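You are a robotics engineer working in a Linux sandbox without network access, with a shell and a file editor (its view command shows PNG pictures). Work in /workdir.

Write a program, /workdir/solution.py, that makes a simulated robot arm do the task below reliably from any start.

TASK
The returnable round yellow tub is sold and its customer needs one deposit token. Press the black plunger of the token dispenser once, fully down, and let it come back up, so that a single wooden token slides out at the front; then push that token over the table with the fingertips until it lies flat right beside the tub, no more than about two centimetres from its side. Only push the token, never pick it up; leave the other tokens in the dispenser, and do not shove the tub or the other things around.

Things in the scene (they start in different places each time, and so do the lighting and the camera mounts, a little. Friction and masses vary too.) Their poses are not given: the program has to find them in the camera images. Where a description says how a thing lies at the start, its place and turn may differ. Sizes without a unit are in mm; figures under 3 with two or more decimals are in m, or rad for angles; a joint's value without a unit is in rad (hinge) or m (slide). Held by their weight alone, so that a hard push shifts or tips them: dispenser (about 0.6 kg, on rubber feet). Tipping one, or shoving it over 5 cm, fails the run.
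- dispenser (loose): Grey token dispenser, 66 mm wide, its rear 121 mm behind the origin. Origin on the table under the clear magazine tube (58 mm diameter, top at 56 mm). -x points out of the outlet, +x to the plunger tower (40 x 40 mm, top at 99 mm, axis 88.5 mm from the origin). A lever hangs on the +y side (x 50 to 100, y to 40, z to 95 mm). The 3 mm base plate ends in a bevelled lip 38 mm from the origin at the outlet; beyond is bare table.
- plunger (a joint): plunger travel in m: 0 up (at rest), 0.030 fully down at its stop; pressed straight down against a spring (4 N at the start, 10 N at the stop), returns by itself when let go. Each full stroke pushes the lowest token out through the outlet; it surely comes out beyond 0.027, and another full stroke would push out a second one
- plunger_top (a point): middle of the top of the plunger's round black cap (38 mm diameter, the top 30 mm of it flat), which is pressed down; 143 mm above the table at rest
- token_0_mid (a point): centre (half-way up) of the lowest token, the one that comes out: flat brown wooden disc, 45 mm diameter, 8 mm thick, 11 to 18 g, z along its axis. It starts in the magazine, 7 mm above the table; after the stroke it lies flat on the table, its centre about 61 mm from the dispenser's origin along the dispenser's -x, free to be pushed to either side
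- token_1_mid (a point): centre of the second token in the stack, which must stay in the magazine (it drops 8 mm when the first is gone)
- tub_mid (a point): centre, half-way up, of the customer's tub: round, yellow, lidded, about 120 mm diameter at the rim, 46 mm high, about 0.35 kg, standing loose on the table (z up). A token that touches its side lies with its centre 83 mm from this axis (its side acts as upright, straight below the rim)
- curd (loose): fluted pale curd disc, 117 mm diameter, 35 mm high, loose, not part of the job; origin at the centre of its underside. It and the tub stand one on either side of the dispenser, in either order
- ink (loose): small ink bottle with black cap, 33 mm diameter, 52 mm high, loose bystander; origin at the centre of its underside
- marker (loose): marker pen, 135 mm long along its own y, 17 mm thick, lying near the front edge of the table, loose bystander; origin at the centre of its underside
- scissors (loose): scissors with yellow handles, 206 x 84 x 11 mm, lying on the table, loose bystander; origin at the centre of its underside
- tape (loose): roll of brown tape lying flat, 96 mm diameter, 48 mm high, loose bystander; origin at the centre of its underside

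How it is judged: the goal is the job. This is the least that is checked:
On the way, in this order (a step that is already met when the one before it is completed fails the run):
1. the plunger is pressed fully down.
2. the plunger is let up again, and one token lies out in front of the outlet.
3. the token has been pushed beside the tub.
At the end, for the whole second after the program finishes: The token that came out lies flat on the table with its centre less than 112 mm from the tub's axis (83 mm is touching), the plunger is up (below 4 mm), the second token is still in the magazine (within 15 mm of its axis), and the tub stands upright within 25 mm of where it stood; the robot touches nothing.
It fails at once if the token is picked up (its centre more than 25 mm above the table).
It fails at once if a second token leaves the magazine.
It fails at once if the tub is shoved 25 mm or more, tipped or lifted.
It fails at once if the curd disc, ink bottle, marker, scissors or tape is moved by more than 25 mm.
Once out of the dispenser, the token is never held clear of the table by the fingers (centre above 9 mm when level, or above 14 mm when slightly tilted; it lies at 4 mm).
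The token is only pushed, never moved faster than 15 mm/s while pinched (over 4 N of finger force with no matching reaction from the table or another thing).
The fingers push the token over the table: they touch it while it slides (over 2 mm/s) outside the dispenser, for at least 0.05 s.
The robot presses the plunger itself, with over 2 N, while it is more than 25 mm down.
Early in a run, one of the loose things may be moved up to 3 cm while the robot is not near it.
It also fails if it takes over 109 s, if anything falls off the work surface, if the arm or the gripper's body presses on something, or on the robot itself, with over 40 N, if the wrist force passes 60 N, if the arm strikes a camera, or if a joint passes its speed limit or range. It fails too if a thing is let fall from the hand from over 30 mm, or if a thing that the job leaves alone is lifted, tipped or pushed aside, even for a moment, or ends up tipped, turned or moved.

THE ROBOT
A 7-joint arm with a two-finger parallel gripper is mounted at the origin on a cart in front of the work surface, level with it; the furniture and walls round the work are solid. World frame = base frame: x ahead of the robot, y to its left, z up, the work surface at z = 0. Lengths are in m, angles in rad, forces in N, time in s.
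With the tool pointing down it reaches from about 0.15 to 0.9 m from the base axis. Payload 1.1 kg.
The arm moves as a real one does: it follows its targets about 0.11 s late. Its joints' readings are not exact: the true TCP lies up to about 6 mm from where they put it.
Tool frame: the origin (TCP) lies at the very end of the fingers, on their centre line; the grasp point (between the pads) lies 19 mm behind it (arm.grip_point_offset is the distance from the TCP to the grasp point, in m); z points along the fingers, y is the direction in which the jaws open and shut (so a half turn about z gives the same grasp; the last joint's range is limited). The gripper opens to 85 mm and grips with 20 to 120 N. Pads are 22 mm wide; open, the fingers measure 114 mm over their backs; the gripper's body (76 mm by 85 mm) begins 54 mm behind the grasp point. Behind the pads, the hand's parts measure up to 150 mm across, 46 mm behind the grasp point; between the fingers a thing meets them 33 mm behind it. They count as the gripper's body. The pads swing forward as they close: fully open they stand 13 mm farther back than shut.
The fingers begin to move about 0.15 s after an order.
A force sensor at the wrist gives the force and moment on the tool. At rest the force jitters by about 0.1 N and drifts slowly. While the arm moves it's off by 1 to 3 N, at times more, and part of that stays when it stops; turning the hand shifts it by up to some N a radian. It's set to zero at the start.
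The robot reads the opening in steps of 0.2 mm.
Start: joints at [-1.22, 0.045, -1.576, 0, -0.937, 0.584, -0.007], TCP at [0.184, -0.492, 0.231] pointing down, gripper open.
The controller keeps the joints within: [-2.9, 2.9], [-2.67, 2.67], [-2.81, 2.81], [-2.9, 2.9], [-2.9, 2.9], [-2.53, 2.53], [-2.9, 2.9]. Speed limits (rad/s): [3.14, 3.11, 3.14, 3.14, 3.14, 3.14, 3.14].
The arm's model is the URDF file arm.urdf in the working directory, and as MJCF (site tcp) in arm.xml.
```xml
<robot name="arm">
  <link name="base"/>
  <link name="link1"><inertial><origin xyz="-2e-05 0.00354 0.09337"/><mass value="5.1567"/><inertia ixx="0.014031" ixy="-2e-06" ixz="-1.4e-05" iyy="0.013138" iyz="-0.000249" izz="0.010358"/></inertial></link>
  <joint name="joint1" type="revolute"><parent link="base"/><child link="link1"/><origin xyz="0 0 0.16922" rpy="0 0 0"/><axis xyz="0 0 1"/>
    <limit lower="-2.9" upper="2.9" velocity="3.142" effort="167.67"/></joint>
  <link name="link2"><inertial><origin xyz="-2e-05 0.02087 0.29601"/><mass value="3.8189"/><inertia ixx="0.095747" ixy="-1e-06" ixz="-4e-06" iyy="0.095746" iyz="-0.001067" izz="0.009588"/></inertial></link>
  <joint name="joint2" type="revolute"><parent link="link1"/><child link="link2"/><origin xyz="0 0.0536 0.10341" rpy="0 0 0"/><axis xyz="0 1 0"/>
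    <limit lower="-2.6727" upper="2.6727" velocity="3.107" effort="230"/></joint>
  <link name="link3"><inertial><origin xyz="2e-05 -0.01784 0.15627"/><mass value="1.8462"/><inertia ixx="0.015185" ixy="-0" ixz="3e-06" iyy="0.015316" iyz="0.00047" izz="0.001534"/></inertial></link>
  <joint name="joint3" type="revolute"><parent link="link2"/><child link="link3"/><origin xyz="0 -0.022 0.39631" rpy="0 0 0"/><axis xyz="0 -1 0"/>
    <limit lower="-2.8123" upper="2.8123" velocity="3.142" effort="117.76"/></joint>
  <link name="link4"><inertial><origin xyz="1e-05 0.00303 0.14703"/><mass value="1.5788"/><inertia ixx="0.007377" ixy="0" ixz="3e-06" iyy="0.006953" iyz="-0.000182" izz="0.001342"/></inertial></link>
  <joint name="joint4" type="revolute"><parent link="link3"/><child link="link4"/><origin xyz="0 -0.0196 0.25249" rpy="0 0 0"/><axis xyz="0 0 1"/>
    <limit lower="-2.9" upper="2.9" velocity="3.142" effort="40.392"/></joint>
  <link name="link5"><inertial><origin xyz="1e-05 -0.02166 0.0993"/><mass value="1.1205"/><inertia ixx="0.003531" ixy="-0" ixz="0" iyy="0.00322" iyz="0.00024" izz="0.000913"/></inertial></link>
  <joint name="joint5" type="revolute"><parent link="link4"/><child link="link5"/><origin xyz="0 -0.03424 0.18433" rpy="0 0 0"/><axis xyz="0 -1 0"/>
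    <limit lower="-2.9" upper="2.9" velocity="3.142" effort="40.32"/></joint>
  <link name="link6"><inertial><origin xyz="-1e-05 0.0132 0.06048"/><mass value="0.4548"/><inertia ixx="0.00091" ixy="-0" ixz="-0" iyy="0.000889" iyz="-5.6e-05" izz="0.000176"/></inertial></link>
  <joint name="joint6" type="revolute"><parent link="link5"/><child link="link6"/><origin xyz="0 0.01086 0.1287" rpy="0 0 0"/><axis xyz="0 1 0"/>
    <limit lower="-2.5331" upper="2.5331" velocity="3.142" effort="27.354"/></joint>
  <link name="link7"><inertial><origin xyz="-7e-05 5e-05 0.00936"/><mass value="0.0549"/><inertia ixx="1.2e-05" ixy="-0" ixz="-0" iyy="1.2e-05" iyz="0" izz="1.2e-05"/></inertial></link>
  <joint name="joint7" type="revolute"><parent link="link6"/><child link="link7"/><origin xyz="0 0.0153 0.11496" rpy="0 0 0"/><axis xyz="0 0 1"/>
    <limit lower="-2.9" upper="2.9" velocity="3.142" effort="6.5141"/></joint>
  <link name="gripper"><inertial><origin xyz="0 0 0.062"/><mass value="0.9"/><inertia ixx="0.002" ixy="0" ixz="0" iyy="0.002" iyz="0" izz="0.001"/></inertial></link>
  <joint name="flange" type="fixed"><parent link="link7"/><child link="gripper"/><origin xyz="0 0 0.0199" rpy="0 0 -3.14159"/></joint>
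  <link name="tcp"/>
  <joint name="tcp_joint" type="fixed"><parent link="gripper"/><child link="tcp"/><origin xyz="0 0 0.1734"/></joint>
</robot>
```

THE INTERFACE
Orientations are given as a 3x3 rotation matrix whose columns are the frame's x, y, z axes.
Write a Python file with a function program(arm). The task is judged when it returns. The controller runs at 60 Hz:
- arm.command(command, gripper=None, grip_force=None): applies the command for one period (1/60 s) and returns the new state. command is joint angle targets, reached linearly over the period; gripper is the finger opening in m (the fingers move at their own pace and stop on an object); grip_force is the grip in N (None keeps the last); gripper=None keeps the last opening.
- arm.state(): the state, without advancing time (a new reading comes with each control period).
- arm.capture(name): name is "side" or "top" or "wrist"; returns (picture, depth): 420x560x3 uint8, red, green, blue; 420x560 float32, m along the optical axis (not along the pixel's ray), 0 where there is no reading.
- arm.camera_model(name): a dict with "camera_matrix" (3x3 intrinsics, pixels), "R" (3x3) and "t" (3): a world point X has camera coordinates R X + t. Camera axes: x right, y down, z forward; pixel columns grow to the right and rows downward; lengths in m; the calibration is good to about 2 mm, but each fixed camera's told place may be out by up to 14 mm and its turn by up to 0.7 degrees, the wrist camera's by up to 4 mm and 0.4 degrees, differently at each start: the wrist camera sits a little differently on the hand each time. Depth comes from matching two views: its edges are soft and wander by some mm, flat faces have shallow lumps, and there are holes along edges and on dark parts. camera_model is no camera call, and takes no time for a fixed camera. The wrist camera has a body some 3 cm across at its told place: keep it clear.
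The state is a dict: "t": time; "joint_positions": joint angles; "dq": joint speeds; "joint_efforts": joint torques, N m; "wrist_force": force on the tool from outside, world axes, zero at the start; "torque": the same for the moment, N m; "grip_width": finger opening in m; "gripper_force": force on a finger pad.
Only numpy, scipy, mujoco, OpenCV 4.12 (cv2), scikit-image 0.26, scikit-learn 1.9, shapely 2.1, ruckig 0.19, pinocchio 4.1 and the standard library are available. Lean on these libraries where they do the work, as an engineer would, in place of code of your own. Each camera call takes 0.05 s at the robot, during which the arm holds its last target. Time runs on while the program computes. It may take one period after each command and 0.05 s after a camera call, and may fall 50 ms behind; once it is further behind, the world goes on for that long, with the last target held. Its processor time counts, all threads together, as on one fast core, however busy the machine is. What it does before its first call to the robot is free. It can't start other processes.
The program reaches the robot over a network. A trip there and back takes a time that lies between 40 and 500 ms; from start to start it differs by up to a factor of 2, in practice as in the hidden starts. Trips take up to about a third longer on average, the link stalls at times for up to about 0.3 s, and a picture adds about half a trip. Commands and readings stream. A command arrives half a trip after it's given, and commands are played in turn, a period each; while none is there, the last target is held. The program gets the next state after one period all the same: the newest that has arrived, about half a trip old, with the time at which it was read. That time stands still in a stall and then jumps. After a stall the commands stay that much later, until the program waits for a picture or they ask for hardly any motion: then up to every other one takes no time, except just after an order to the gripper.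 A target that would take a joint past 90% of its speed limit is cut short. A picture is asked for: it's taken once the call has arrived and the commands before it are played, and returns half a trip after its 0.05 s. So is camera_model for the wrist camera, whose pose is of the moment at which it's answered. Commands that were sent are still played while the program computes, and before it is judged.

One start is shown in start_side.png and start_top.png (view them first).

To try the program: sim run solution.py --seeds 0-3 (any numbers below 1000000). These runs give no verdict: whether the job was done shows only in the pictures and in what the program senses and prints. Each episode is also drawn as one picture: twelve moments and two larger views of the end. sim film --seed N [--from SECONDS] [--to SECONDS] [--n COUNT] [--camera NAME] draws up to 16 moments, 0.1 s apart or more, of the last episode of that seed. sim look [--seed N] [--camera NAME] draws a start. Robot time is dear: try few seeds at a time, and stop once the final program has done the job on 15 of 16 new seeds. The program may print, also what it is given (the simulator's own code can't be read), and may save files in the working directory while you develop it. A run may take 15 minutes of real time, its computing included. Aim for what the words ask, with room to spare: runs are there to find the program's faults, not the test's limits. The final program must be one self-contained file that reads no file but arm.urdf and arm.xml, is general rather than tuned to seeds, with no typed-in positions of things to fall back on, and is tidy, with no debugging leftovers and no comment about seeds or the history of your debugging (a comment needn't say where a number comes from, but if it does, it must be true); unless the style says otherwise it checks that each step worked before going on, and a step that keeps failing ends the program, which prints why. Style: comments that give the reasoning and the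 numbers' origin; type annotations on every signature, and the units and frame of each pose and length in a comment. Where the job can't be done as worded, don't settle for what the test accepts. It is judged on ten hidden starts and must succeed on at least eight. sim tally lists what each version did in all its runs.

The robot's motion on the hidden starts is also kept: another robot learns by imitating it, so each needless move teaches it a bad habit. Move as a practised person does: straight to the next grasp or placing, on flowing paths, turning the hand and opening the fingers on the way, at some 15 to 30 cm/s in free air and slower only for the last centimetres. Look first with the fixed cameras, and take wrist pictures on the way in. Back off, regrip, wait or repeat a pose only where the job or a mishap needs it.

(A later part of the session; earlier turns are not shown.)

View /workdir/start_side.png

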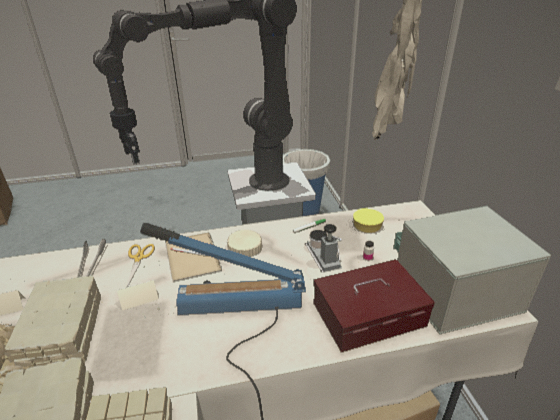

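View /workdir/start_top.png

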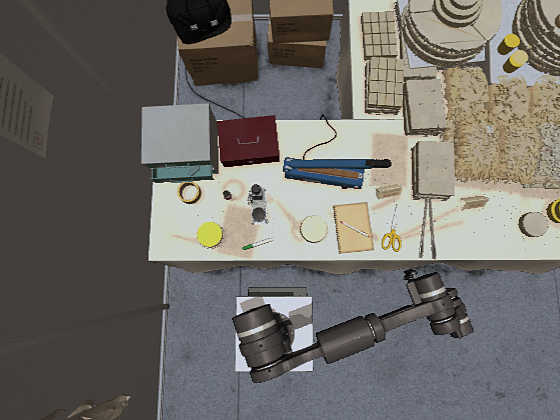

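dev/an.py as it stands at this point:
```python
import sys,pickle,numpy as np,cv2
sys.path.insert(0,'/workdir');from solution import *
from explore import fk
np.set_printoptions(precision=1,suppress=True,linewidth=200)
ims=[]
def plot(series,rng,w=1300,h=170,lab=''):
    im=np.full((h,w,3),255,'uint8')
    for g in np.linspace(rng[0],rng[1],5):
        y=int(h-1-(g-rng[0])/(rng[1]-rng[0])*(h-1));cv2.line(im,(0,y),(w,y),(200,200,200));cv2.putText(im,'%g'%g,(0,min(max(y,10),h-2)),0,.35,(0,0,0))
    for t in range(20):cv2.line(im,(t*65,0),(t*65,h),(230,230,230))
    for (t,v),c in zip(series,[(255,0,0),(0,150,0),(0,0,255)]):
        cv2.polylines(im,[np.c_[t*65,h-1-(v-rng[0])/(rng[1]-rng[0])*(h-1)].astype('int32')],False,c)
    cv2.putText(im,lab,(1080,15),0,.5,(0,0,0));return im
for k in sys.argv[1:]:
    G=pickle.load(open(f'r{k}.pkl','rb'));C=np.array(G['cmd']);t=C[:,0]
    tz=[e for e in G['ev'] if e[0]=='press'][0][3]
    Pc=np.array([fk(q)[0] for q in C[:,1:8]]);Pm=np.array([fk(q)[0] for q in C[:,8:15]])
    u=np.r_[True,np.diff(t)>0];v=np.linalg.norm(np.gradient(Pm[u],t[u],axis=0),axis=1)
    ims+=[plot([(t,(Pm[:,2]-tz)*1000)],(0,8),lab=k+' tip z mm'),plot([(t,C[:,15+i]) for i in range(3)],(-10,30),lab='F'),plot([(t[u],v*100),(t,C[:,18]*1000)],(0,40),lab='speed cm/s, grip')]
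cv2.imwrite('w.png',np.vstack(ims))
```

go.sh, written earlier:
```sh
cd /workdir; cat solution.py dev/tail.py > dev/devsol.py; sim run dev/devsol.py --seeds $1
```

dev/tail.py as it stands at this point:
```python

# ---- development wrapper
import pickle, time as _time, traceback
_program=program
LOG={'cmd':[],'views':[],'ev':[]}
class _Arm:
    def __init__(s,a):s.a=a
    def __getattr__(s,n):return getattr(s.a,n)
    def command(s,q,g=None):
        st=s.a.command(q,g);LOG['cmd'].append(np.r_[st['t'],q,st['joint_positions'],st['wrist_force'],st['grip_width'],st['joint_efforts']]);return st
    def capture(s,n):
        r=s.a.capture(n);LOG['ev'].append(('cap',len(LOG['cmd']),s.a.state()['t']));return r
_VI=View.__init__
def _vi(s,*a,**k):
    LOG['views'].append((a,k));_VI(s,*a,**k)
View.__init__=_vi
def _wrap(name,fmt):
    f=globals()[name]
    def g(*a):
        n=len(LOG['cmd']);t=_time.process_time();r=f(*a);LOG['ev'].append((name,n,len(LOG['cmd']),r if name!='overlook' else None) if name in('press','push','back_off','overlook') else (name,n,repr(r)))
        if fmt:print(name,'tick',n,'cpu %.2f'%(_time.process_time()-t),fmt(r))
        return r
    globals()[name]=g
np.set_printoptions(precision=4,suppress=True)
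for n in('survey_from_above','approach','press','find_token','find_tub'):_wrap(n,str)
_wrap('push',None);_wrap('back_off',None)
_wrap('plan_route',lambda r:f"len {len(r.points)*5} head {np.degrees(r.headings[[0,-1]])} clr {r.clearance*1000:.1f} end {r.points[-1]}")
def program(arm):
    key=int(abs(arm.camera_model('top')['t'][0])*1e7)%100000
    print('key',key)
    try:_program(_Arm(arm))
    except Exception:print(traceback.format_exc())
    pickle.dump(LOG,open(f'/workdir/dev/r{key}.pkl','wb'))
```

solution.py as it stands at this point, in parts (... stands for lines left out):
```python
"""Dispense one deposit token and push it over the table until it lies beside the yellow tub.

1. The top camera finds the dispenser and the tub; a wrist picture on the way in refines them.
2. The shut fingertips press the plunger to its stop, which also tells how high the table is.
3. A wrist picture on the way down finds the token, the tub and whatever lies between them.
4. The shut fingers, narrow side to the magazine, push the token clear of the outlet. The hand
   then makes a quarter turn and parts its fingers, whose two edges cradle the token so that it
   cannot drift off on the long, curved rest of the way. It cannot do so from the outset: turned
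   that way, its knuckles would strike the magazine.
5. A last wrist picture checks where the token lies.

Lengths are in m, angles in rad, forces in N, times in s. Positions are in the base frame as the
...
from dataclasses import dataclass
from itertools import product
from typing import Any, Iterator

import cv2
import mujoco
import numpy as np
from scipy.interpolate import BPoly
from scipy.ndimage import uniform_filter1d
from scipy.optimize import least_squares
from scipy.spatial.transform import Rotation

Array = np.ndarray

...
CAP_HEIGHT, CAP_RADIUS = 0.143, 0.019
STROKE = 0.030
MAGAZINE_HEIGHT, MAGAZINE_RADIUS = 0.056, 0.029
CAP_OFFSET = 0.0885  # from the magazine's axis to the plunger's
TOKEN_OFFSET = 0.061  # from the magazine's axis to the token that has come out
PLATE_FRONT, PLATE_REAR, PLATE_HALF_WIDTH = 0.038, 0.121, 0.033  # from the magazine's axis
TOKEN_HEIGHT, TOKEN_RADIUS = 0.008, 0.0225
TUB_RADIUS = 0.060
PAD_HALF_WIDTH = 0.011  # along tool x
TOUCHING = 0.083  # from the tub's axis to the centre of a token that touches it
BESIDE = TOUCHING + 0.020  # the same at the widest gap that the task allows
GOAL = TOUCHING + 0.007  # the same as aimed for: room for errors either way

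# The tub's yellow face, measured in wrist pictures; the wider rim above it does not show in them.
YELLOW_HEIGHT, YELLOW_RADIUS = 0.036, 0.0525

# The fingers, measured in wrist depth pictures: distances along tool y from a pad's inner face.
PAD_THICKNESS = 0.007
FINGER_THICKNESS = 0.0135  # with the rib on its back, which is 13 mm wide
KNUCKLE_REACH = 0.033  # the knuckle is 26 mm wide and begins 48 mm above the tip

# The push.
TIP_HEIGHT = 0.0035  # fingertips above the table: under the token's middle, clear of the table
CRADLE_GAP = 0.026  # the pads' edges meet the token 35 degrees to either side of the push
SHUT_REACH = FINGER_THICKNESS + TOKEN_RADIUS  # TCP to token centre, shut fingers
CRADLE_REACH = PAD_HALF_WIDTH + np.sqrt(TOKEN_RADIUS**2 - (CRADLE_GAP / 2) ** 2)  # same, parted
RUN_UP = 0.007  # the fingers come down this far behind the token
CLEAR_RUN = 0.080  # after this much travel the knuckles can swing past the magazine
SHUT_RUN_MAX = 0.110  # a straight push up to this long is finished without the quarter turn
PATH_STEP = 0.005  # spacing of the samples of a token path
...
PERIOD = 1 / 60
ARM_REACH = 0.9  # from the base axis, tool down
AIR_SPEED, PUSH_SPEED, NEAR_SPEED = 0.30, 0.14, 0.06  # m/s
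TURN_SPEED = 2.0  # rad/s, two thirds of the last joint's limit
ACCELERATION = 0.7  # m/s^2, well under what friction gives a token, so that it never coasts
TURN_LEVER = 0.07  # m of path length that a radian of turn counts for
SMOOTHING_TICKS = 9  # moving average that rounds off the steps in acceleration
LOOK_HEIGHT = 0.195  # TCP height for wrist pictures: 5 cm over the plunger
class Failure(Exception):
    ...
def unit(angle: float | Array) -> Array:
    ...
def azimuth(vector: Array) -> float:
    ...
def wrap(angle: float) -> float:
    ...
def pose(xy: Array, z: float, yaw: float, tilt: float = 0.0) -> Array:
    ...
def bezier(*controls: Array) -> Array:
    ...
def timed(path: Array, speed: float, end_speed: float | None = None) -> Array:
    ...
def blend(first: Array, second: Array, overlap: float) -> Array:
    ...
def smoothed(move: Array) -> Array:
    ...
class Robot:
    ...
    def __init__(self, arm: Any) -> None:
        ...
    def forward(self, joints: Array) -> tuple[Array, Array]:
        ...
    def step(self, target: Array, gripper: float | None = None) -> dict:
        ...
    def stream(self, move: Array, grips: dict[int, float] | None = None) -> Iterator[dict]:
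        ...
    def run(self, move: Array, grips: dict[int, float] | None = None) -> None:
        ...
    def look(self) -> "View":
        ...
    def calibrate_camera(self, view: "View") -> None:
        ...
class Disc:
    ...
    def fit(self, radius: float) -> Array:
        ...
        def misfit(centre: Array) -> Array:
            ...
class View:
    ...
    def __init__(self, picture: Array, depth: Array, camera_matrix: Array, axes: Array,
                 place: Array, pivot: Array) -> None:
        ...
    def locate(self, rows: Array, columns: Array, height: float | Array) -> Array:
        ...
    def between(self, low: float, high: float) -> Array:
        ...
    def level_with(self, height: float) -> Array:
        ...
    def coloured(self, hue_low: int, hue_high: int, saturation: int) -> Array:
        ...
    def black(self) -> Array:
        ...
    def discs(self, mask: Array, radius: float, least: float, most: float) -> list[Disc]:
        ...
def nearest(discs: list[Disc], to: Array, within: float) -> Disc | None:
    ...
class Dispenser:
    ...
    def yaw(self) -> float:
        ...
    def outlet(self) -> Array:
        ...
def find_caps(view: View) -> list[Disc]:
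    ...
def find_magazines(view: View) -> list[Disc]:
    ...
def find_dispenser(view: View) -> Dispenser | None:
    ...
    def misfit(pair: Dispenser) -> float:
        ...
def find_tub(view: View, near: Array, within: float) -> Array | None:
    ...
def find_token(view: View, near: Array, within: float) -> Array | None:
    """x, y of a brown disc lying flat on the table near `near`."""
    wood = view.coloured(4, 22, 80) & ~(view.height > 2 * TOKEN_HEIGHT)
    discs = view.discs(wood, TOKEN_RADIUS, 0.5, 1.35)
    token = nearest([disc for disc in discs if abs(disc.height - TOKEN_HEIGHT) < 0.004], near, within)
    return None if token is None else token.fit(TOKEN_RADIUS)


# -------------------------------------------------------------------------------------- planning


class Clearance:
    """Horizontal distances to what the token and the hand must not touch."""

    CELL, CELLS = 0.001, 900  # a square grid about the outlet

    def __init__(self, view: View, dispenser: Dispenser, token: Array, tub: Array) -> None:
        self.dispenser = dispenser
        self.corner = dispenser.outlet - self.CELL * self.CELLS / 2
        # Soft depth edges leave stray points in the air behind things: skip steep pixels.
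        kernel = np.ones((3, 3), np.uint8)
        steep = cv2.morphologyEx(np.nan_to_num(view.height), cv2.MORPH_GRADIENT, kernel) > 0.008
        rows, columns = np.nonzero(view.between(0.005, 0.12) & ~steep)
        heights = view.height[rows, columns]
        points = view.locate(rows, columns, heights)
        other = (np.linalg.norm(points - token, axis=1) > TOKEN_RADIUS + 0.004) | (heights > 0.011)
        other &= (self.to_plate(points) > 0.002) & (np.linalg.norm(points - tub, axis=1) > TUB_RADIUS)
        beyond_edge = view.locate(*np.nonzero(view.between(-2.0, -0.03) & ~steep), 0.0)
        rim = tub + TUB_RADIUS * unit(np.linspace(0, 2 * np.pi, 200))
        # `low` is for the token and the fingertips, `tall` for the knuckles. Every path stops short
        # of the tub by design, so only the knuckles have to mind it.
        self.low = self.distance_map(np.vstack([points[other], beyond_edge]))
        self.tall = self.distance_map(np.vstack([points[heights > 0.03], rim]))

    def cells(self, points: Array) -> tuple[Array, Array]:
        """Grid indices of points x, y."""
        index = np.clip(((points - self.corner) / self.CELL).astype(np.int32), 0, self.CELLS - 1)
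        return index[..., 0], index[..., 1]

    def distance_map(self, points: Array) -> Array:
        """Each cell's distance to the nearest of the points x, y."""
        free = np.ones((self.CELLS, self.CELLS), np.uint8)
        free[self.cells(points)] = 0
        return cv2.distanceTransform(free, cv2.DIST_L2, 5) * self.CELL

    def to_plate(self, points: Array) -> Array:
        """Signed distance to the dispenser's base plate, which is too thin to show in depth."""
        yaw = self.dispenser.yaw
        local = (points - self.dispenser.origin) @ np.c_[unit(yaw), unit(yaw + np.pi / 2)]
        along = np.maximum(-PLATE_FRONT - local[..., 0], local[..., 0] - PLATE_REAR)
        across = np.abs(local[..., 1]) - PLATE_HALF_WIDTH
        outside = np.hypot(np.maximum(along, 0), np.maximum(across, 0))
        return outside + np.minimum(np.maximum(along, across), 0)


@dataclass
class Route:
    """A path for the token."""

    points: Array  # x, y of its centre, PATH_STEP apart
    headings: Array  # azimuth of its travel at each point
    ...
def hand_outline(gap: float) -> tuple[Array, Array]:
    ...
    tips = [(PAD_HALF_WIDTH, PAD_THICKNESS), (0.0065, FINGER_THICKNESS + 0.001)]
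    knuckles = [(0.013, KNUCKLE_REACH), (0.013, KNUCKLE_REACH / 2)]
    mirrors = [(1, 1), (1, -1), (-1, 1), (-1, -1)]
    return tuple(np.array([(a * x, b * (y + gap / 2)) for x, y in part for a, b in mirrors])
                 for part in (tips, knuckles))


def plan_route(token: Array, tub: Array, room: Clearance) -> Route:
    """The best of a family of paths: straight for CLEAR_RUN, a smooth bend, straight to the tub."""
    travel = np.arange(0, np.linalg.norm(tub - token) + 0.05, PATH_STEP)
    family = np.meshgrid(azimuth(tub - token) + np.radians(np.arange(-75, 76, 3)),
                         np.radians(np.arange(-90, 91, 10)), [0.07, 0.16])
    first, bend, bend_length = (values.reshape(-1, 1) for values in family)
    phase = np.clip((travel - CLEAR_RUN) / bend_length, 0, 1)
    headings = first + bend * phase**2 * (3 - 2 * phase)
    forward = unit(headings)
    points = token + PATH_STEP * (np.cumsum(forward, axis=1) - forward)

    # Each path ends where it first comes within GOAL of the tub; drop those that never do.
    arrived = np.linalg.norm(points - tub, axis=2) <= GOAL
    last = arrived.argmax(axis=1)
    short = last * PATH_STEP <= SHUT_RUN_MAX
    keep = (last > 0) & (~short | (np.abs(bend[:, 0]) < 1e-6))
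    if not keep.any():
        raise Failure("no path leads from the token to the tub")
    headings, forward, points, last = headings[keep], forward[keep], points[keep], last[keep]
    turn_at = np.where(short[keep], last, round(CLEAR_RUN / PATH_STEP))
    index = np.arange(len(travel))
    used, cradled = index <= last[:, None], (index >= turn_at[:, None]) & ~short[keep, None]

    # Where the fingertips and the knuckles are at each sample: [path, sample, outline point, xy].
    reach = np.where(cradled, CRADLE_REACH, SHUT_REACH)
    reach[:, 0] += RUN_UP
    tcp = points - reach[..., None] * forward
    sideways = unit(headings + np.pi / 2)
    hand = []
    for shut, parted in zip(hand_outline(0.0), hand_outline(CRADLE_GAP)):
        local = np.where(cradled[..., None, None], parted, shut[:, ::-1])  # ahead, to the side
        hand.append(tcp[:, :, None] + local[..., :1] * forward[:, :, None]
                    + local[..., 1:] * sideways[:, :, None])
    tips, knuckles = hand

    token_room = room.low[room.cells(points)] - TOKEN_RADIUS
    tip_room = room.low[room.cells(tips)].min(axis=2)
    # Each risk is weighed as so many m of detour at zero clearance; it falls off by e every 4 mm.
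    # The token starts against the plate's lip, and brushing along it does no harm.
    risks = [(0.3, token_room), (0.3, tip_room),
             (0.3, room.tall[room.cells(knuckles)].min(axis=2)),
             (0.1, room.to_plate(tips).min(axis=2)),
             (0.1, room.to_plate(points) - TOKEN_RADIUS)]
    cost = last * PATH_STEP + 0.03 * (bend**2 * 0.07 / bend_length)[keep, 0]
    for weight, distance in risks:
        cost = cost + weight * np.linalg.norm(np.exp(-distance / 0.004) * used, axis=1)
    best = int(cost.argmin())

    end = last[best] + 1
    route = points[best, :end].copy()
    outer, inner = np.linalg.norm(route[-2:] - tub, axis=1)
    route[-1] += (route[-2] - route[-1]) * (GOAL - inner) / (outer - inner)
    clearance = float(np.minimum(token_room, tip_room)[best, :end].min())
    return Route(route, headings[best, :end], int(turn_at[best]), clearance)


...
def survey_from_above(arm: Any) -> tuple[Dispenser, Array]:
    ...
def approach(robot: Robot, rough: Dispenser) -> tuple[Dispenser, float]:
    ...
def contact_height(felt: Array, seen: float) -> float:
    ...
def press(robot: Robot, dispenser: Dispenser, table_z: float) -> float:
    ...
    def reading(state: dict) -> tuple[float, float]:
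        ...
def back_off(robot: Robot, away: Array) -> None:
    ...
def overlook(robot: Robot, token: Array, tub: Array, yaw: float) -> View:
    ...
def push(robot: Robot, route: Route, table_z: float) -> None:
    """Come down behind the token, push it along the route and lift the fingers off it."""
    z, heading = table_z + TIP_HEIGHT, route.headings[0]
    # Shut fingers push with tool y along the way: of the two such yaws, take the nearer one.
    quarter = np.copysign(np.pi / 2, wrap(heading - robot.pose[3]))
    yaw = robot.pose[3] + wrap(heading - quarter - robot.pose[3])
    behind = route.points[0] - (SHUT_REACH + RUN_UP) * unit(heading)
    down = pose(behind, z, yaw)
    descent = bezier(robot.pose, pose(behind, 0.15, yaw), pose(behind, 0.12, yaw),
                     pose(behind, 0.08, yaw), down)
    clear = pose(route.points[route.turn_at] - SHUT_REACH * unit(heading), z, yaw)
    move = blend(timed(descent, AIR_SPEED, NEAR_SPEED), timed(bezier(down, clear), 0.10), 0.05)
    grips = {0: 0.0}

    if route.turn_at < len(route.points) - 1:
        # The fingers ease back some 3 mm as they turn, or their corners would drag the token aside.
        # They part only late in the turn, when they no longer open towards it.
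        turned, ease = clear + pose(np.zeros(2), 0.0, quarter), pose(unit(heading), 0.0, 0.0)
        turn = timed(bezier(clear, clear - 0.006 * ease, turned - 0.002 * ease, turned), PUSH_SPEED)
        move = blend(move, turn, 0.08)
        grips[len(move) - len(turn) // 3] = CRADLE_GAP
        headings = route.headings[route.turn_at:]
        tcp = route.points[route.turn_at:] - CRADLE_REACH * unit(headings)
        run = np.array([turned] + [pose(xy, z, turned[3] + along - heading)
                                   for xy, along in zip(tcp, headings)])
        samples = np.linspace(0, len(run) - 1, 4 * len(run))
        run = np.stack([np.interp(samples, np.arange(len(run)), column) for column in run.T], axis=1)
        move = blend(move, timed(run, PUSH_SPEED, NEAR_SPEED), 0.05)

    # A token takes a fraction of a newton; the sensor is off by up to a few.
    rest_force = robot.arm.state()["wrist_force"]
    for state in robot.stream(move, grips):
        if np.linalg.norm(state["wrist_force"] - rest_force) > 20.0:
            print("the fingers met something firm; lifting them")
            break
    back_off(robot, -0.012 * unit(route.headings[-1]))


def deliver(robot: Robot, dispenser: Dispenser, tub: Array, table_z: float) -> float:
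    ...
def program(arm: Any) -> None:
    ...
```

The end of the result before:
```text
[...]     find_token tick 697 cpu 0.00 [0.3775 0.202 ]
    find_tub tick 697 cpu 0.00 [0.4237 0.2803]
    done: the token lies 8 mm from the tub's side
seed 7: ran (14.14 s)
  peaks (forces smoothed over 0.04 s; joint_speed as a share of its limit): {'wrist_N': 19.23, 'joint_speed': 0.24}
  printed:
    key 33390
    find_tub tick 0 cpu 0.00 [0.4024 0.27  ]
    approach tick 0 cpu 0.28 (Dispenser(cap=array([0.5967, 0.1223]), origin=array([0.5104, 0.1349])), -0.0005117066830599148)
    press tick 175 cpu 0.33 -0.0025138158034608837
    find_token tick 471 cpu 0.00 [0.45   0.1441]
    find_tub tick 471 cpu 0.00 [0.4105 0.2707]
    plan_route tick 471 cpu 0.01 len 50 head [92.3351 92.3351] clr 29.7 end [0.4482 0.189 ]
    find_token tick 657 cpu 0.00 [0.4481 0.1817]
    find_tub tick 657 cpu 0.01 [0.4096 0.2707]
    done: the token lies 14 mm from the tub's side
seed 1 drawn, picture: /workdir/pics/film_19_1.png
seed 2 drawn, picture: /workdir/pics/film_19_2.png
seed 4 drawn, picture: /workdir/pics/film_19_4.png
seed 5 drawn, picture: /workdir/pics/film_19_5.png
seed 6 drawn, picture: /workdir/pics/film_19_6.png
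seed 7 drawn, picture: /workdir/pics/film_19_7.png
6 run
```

```bash
cd /workdir; cp solution.py dev/cradle_version.py; python3 - <<'E'
s=open('solution.py').read()
def R(a,b):
    global s
    assert s.count(a)==1,a
    s=s.replace(a,b)
def B(a,b,c):
    global s
    i=s.index(a);j=s.index(b,i);s=s[:i]+c+s[j:]
B("4. The shut","5. A last","""4. The flat back of a fingertip pushes the token to the tub in one stroke. The fingers stay shut,
   with the jaws' axis along the way: turned across it, the knuckles would strike the magazine.
""")
B("# The fingers, measured","# Motion.","""# The shut fingers, measured in wrist depth pictures; tool x, y from the TCP, one quadrant of four.
PAD_THICKNESS = 0.007
TIP_CORNERS = [(PAD_HALF_WIDTH, PAD_THICKNESS), (0.007, 0.014)]  # the pad; the rib on its back
KNUCKLE_CORNERS = [(0.013, 0.033), (0.013, 0.016), (0.013, 0.0)]  # from 48 mm above the tips

# The push.
TIP_HEIGHT = TOKEN_HEIGHT / 2  # fingertips above the table: the same room for error either way
PUSH_REACH = PAD_THICKNESS + TOKEN_RADIUS  # from the TCP to the centre of the token it pushes
RUN_UP = 0.012  # the pad comes down this far behind the token, the rib on its back 5 mm
# In a bend the pad drags the token outwards, unless it faces the way the path runs c^2 / r further
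# on, for a disc of radius r whose friction acts at c, somewhere from 2 r / 3 to r.
LOOK_AHEAD = 0.015
PATH_STEP = 0.005  # spacing of the samples of a token path

""")
B("    headings: Array  # azimuth of its travel","def plan_route","""    facing: Array  # azimuth in which the pushing pad faces at each point
    clearance: float  # least distance from the token or the fingertips to a bystander


""")
B("def plan_route","# ------",'''def hand_outline(tcp: Array, facing: Array, corners: list[tuple[float, float]]) -> Array:
    """x, y of the hand's corners [..., corner, xy], for TCP places [..., xy] and pad azimuths."""
    across, along = np.concatenate([np.array(corners) * signs for signs in product((1, -1), repeat=2)]).T
    return (tcp[..., None, :] + along[:, None] * unit(facing)[..., None, :]
            + across[:, None] * unit(facing + np.pi / 2)[..., None, :])


def plan_route(token: Array, tub: Array, room: Clearance) -> Route:
    """The best of a family of paths that run straight, bend smoothly and run straight again."""
    travel = np.arange(0, np.linalg.norm(tub - token) + 0.03, PATH_STEP)
    family = np.meshgrid(azimuth(tub - token) + np.radians(np.arange(-75, 76, 3)),
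                         np.radians(np.arange(-70, 71, 10)), [0.02, 0.06], [0.08, 0.16])
    first, bend, bend_start, bend_length = (values.reshape(-1, 1) for values in family)

    def heading_at(distance: Array) -> Array:
        phase = np.clip((distance - bend_start) / bend_length, 0, 1)
        return first + bend * phase**2 * (3 - 2 * phase)

    steps = PATH_STEP * unit(heading_at(travel + PATH_STEP / 2))
    points = token + np.cumsum(steps, axis=1) - steps  # [path, sample, xy]

    # Each path ends where it first comes within GOAL of the tub. Drop those that never do, and
    # those that only glance in, more than 60 degrees off the way to its axis.
    distance = np.linalg.norm(points - tub, axis=2)
    last = (distance <= GOAL).argmax(axis=1)
    outer, inner = distance[np.arange(len(last)), [last - 1, last]]
    keep = (last > 0) & (outer - inner > PATH_STEP / 2)
    if not keep.any():
        raise Failure("no path leads from the token to the tub")
    overshoot = (GOAL - inner[keep]) / (outer - inner)[keep]  # as a share of the last step
    points, facing, last = points[keep], heading_at(travel + LOOK_AHEAD)[keep], last[keep]

    tcp = points - PUSH_REACH * unit(facing)
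    tcp[:, 0] -= RUN_UP * unit(facing[:, 0])
    tips, knuckles = (hand_outline(tcp, facing, part) for part in (TIP_CORNERS, KNUCKLE_CORNERS))
    token_room = room.low[room.cells(points)] - TOKEN_RADIUS
    tip_room = room.low[room.cells(tips)].min(axis=2)
    # The cost is in m of path. Bends count because the token wanders on the pad in them. Each risk
    # counts as the given detour at zero clearance, and falls off by e for every 4 mm of it; the
    # plate counts less, since the token starts against its lip and brushing that does no harm.
    cost = (last - overshoot) * PATH_STEP + (0.01 * bend**2 / bend_length)[keep, 0]
    risks = [(0.3, token_room), (0.3, tip_room), (0.3, room.tall[room.cells(knuckles)].min(axis=2)),
             (0.1, room.to_plate(tips).min(axis=2)), (0.1, room.to_plate(points) - TOKEN_RADIUS)]
    used = np.arange(len(travel)) <= last[:, None]
    for detour, clearance in risks:
        cost += detour * np.linalg.norm(np.exp(-clearance / 0.004) * used, axis=1)

    best = int(cost.argmin())
    route = points[best, used[best]]
    route[-1] += (route[-2] - route[-1]) * overshoot[best]
    least = float(np.minimum(token_room, tip_room)[best, used[best]].min())
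    return Route(route, facing[best, used[best]], least)


''')
B("    z, heading = table_z","    # A token takes",'''    # Tool y lies along the way: of the two such yaws, take the one nearer to the present yaw.
    sideways = route.facing[0] - robot.pose[3]
    yaws = robot.pose[3] + wrap(2 * sideways + np.pi) / 2 + route.facing - route.facing[0]
    places = route.points - PUSH_REACH * unit(route.facing)
    behind = places[0] - RUN_UP * unit(route.facing[0])
    poses = np.array([pose(xy, table_z + TIP_HEIGHT, yaw)
                      for xy, yaw in zip([behind, *places], [yaws[0], *yaws])])
    along = np.r_[0, np.cumsum(np.linalg.norm(np.diff(poses[:, :2], axis=0), axis=1))]
    stroke = make_interp_spline(along, poses, k=1)(np.linspace(0, along[-1], 200))
    # Upright and in place before the fingers come level with the magazine's top.
    descent = bezier(robot.pose, *(pose(behind, z, yaws[0]) for z in (0.15, 0.12, 0.08)), poses[0])
    move = blend(timed(descent, AIR_SPEED, NEAR_SPEED), timed(stroke, PUSH_SPEED, NEAR_SPEED), 0.05)

''')
R("robot.stream(move, grips):\n        if np","robot.stream(move):\n        if np")
R("route.headings[-1]","route.facing[-1]")
R("import BPoly","import BPoly, make_interp_spline")
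open('solution.py','w').write(s)
t=open('dev/tail.py').read()
t=t.replace("r.headings","r.facing")
t=t.replace("def program(arm):","""_pr=plan_route;_ft=find_token;_last=[]
def plan_route(*a):
    r=_pr(*a);_last.append(r);return r
def find_token(*a):
    r=_ft(*a)
    if _last and r is not None:
        f=_last[-1].facing[-1];e=(r-_last[-1].points[-1])*1000;print('END ERR along %.1f left %.1f'%(e@unit(f),e@unit(f+np.pi/2)))
    return r
def program(arm):""")
open('dev/tail.py','w').write(t)
E
sh dev/go.sh 0,1,3,6 | grep -E "seed|key|peaks|plan|END|done|gave|Error|line|token did|firm"; cd dev;  python3 an.py 10700 84580 64303
```

View /workdir/dev/w.png

```text
seed 0: ran (14.3 s, 0.13 s of it while the program computed)
  peaks (forces smoothed over 0.04 s; joint_speed as a share of its limit): {'wrist_N': 20.17, 'joint_speed': 0.25}
    key 10700
    plan_route tick 376 cpu 0.11 len 235 head [85.4338 85.4338] clr 22.9 end [0.419 0.292]
    END ERR along -1.2 left -2.0
    done: the token lies 7 mm from the tub's side
seed 1: ran (15.46 s, 0.12 s of it while the program computed)
  peaks (forces smoothed over 0.04 s; joint_speed as a share of its limit): {'wrist_N': 14.56, 'joint_speed': 0.46}
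    key 84580
    plan_route tick 417 cpu 0.12 len 165 head [105.3664  75.3664] clr 8.1 end [0.419  0.3158]
    END ERR along -1.2 left -0.1
    done: the token lies 8 mm from the tub's side
seed 3: ran (14.87 s, 0.07 s of it while the program computed)
  peaks (forces smoothed over 0.04 s; joint_speed as a share of its limit): {'wrist_N': 16.1, 'joint_speed': 0.37}
    key 64303
    plan_route tick 404 cpu 0.10 len 250 head [-96.2063 -56.2063] clr 24.7 end [ 0.4771 -0.0845]
    END ERR along -1.4 left -4.3
    done: the token lies 9 mm from the tub's side
seed 6: ran (14.38 s, 0.09 s of it while the program computed)
  peaks (forces smoothed over 0.04 s; joint_speed as a share of its limit): {'wrist_N': 19.41, 'joint_speed': 0.27}
    key 8495
    plan_route tick 397 cpu 0.14 len 125 head [102.1433  92.1433] clr 6.4 end [0.3891 0.1963]
    END ERR along -1.1 left 0.1
    done: the token lies 9 mm from the tub's side
seed 0 drawn, picture: /workdir/pics/film_23_0.png
seed 1 drawn, picture: /workdir/pics/film_23_1.png
seed 3 drawn, picture: /workdir/pics/film_23_3.png
seed 6 drawn, picture: /workdir/pics/film_23_6.png
```

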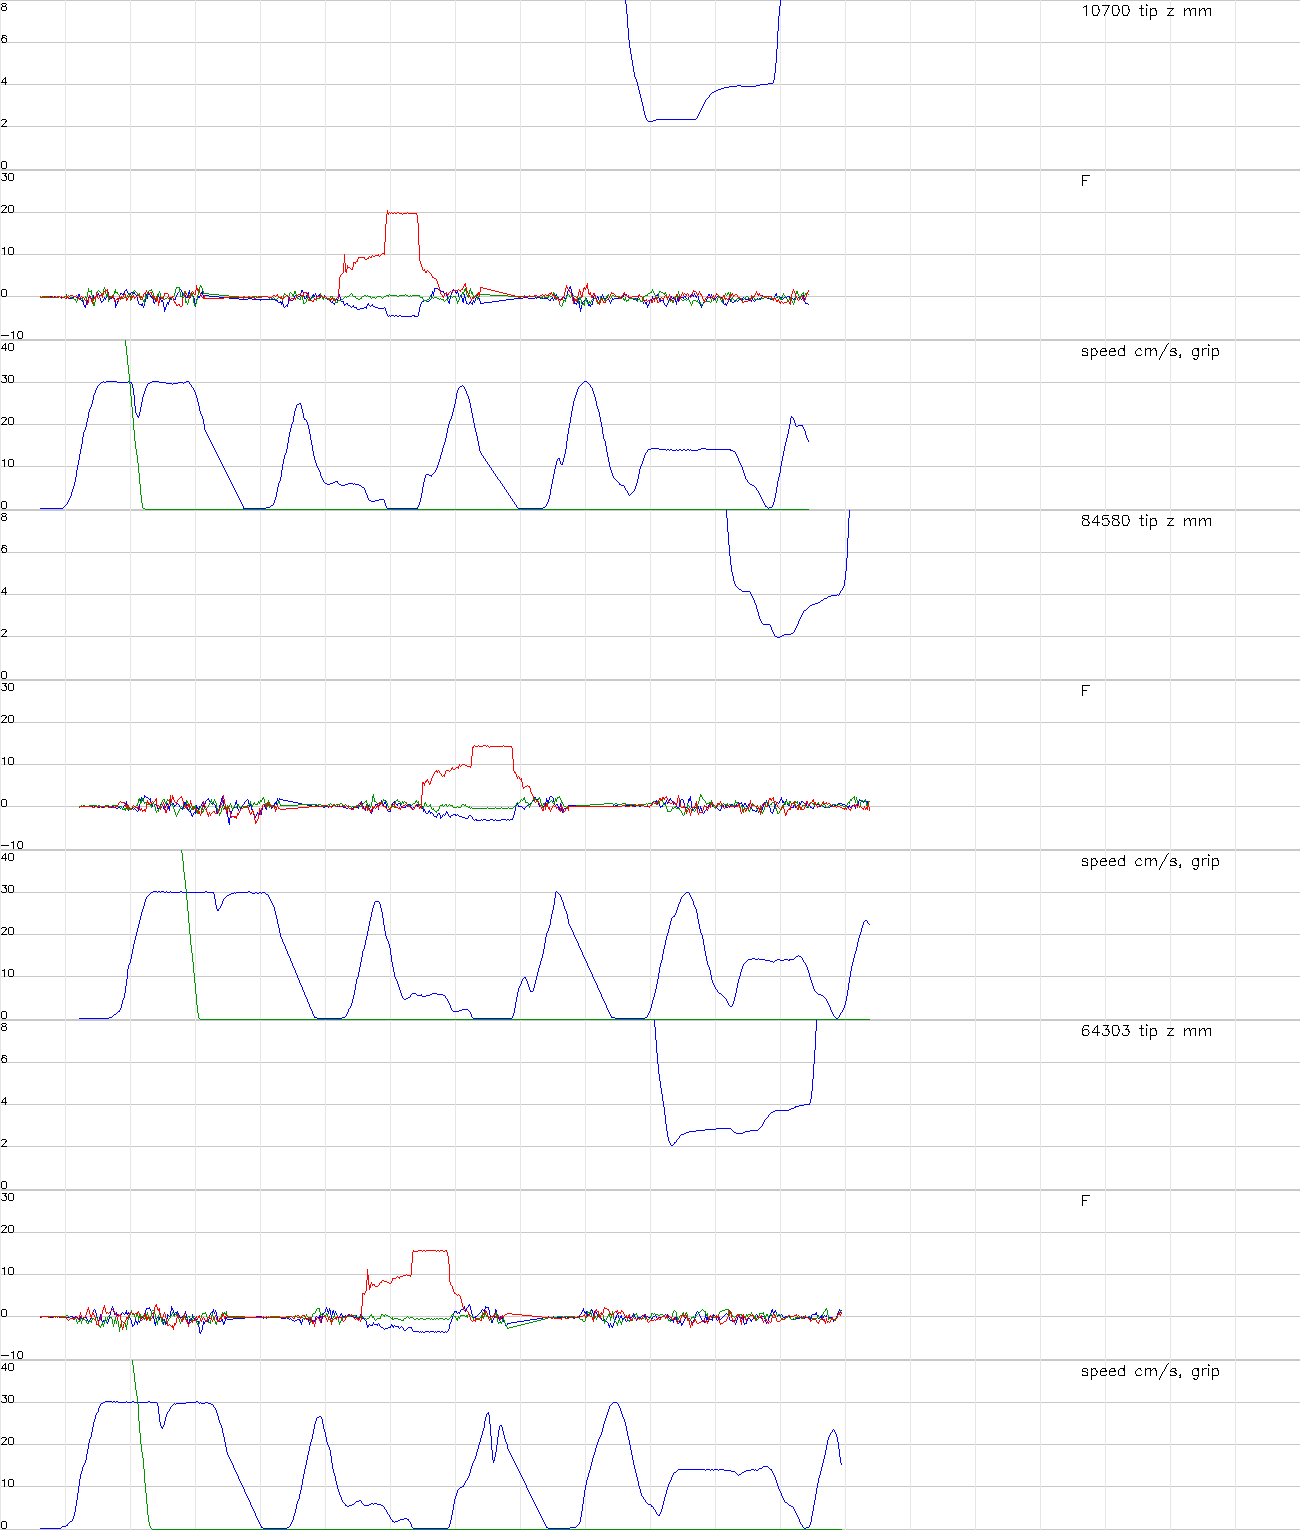

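```bash
cd /workdir/dev; cat > maps.py <<'E'
import sys,pickle,numpy as np,cv2
sys.path.insert(0,'/workdir');from solution import *
from numpy import array
ims=[]
for k in sys.argv[1:]:
    G=pickle.load(open(f'r{k}.pkl','rb'));V=[View(*a,**kw) for a,kw in G['views']]
    d=find_dispenser(V[1]);v=V[2];tok=find_token(v,d.outlet,.05);tub=find_tub(v,d.origin,.6)
    c=Clearance(v,d,tok,tub);r=plan_route(tok,tub,c)
    im=np.full((900,900,3),255,'uint8');im[c.low==0]=(0,0,0);im[c.tall==0]=(255,0,0)
    P=lambda p:tuple(int(i) for i in c.cells(p)[::-1])
    for p in r.points[::4]:cv2.circle(im,P(p),22,(0,140,255))
    cv2.circle(im,P(r.points[-1]),22,(0,0,255))
    for p in hand_outline(r.points[0]-(PUSH_REACH+RUN_UP)*unit(r.facing[0]),r.facing[0],TIP_CORNERS):cv2.circle(im,P(p),1,(0,180,0),-1)
    im=im[350:630,50:850][::-1,::-1].copy();cv2.putText(im,f'{k} {r.clearance*1000:.1f}',(5,20),0,.6,(0,0,255));cv2.rectangle(im,(0,0),(799,279),(0,0,0));ims.append(im)
if len(ims)%2:ims.append(ims[-1]*0)
cv2.imwrite('w.png',np.vstack([np.hstack(ims[i:i+2]) for i in range(0,len(ims),2)]))
E
python3 maps.py 10700 84580 56379 64303 27961 63059 8495 33390
```

View /workdir/dev/w.png

```text
Traceback (most recent call last):
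  File "/workdir/dev/maps.py", line 8, in <module>
    c=Clearance(v,d,tok,tub);r=plan_route(tok,tub,c)
  File "/workdir/solution.py", line 380, in __init__
    other = (np.linalg.norm(points - token, axis=1) > TOKEN_RADIUS + 0.004) | (heights > 0.011)
                            ~~~~~~~^~~~~~~
TypeError: unsupported operand type(s) for -: 'float' and 'NoneType'
```

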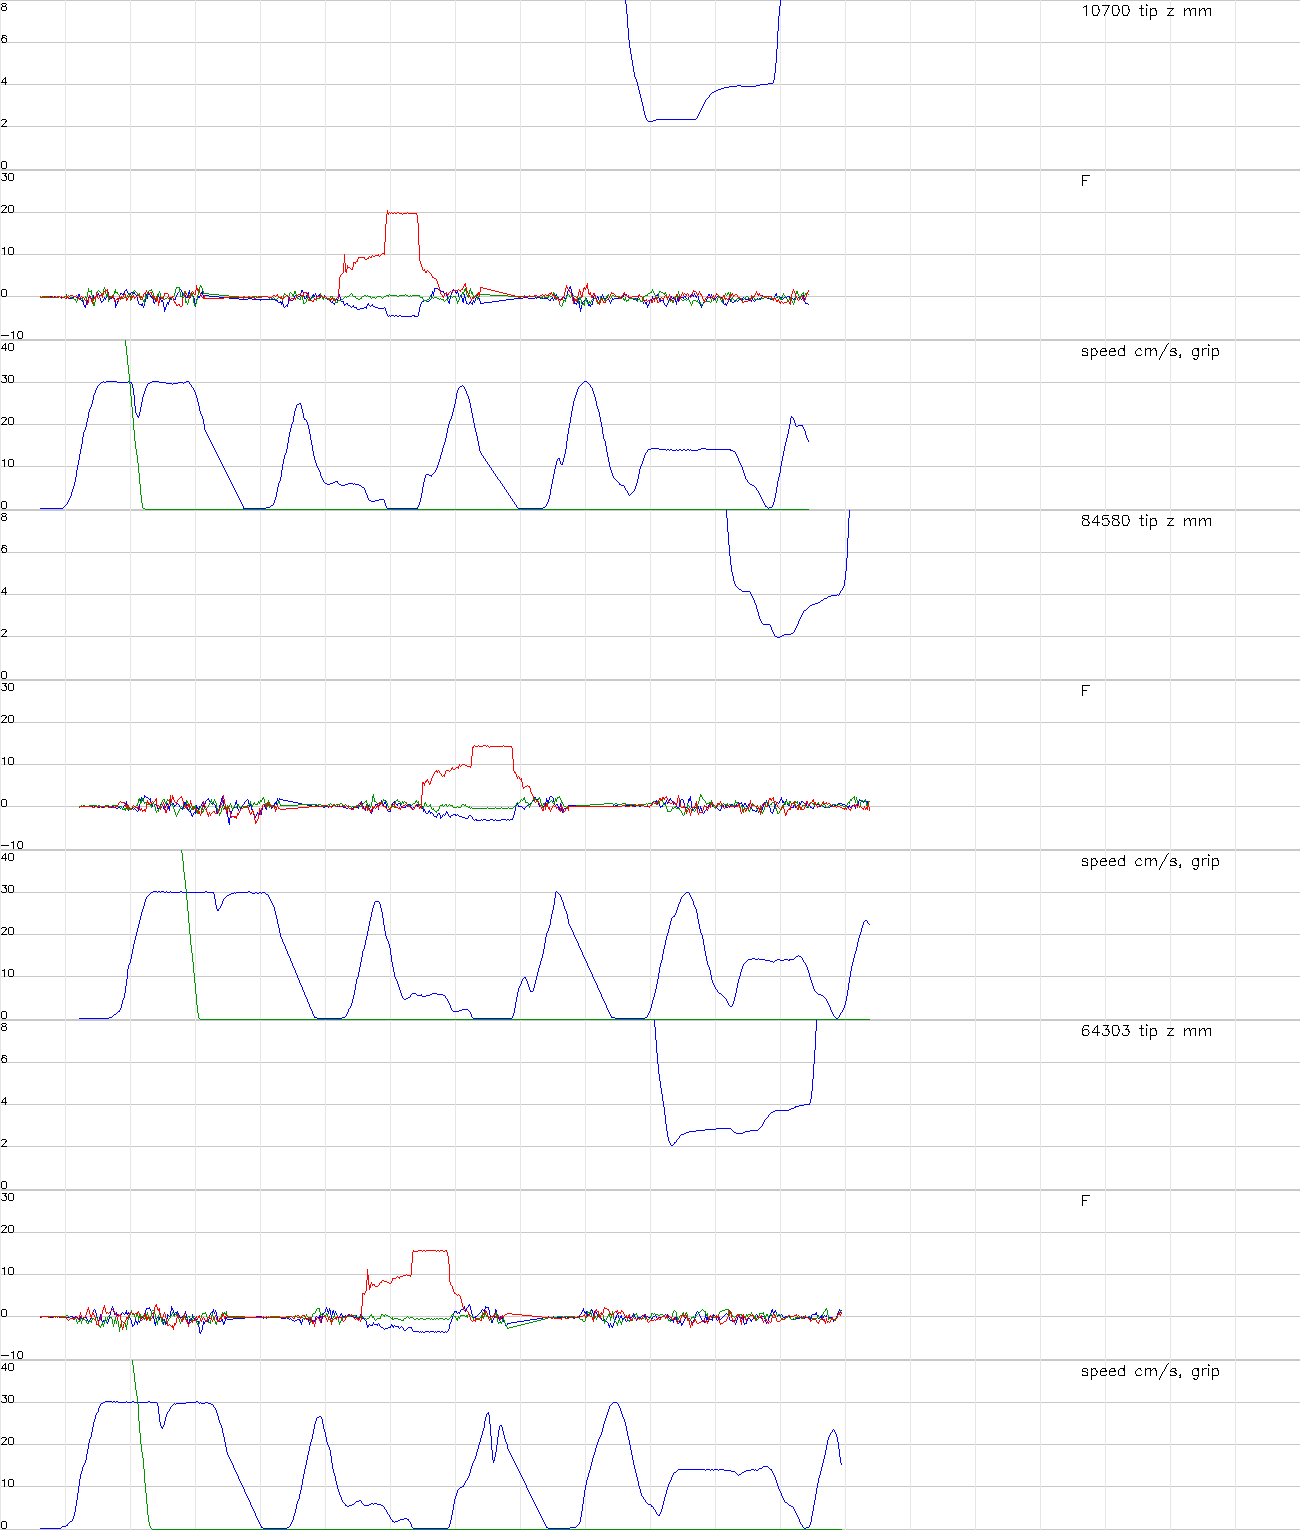

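```bash
cd /workdir/dev; cat > f.py <<'E'
import sys,pickle,numpy as np,cv2
sys.path.insert(0,'/workdir');from solution import *
for k in sys.argv[1:]:
    G=pickle.load(open(f'r{k}.pkl','rb'));print(k,[e[1:] for e in G['ev'] if e[0]=='cap'])
    for a,kw in G['views'][:-2]:
        v=View(*a,**kw);print('  ',round(v.place[2],2),[(d.centre.round(3),round(d.height,3)) for d in find_caps(v) if d.centre@d.centre<.8],[(d.centre.round(3),round(d.height,3)) for d in find_magazines(v)if d.centre@d.centre<.8])
E
python3 f.py 10700 84580 56379 64303 27961 63059 8495 33390
```

```text
10700 [(0, 0.5833), (156, 3.725), (376, 7.8333), (644, 12.85)]
   1.58 [(array([-0.21 ,  0.679]), 0.141), (array([-0.206,  0.586]), 0.142), (array([0.552, 0.017]), 0.14)] [(array([0.471, 0.044]), 0.052)]
   0.35 [(array([0.542, 0.022]), 0.143)] [(array([0.458, 0.046]), 0.055)]
84580 [(0, 0.7583), (0, 1.2083), (182, 4.8167), (417, 9.3), (656, 13.9667)]
   1.57 [(array([-0.234,  0.588]), 0.142)] [(array([0.464, 0.183]), 0.051)]
   1.57 [(array([-0.234,  0.585]), 0.141), (array([0.047, 0.701]), 0.14), (array([0.546, 0.204]), 0.142)] [(array([0.465, 0.182]), 0.052)]
   0.35 [(array([0.55 , 0.204]), 0.142)] [(array([0.466, 0.18 ]), 0.055)]
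56379 [(0, 0.7), (180, 4.2667), (408, 8.5917), (615, 12.55)]
   1.61 [(array([-0.218,  0.577]), 0.146), (array([0.605, 0.128]), 0.144)] [(array([0.517, 0.148]), 0.051), (array([ 0.638, -0.345]), 0.05), (array([ 0.65 , -0.274]), 0.051)]
   0.35 [(array([0.596, 0.135]), 0.143), (array([0.68 , 0.255]), 0.143)] [(array([0.511, 0.156]), 0.055)]
64303 [(0, 0.6083), (175, 4.0), (404, 8.275), (680, 13.4)]
   1.6 [(array([-0.217,  0.576]), 0.144), (array([0.558, 0.145]), 0.138)] [(array([0.473, 0.141]), 0.054)]
   0.35 [(array([0.553, 0.149]), 0.143)] [(array([0.466, 0.144]), 0.055)]
27961 [(0, 0.6417), (162, 3.9), (384, 8.1583), (697, 13.975)]
   1.57 [(array([-0.229,  0.593]), 0.143), (array([0.61 , 0.018]), 0.141)] [(array([0.525, 0.041]), 0.057)]
   0.35 [(array([0.614, 0.022]), 0.143)] [(array([0.53 , 0.042]), 0.055)]
63059 [(0, 0.7833), (159, 3.8833), (373, 7.875), (672, 13.4167)]
   1.6 [(array([-0.224,  0.679]), 0.139), (array([-0.221,  0.586]), 0.141), (array([0.591, 0.023]), 0.14), (array([ 0.683, -0.177]), 0.143)] [(array([0.502, 0.036]), 0.055)]
   0.35 [(array([0.588, 0.027]), 0.143)] [(array([0.501, 0.037]), 0.055)]
8495 [(0, 0.7167), (163, 4.1333), (397, 8.575), (615, 12.9167)]
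   1.61 [(array([-0.231,  0.58 ]), 0.141), (array([0.547, 0.075]), 0.14)] [(array([0.46, 0.08]), 0.052)]
   0.35 [(array([0.551, 0.072]), 0.143)] [(array([0.465, 0.077]), 0.055)]
33390 [(0, 0.5167), (175, 3.8333), (471, 9.1083), (657, 12.7417)]
   1.57 [(array([-0.239,  0.574]), 0.143), (array([0.586, 0.118]), 0.142)] [(array([0.5  , 0.132]), 0.053)]
   0.35 [(array([0.596, 0.124]), 0.143)] [(array([0.509, 0.136]), 0.055)]
```

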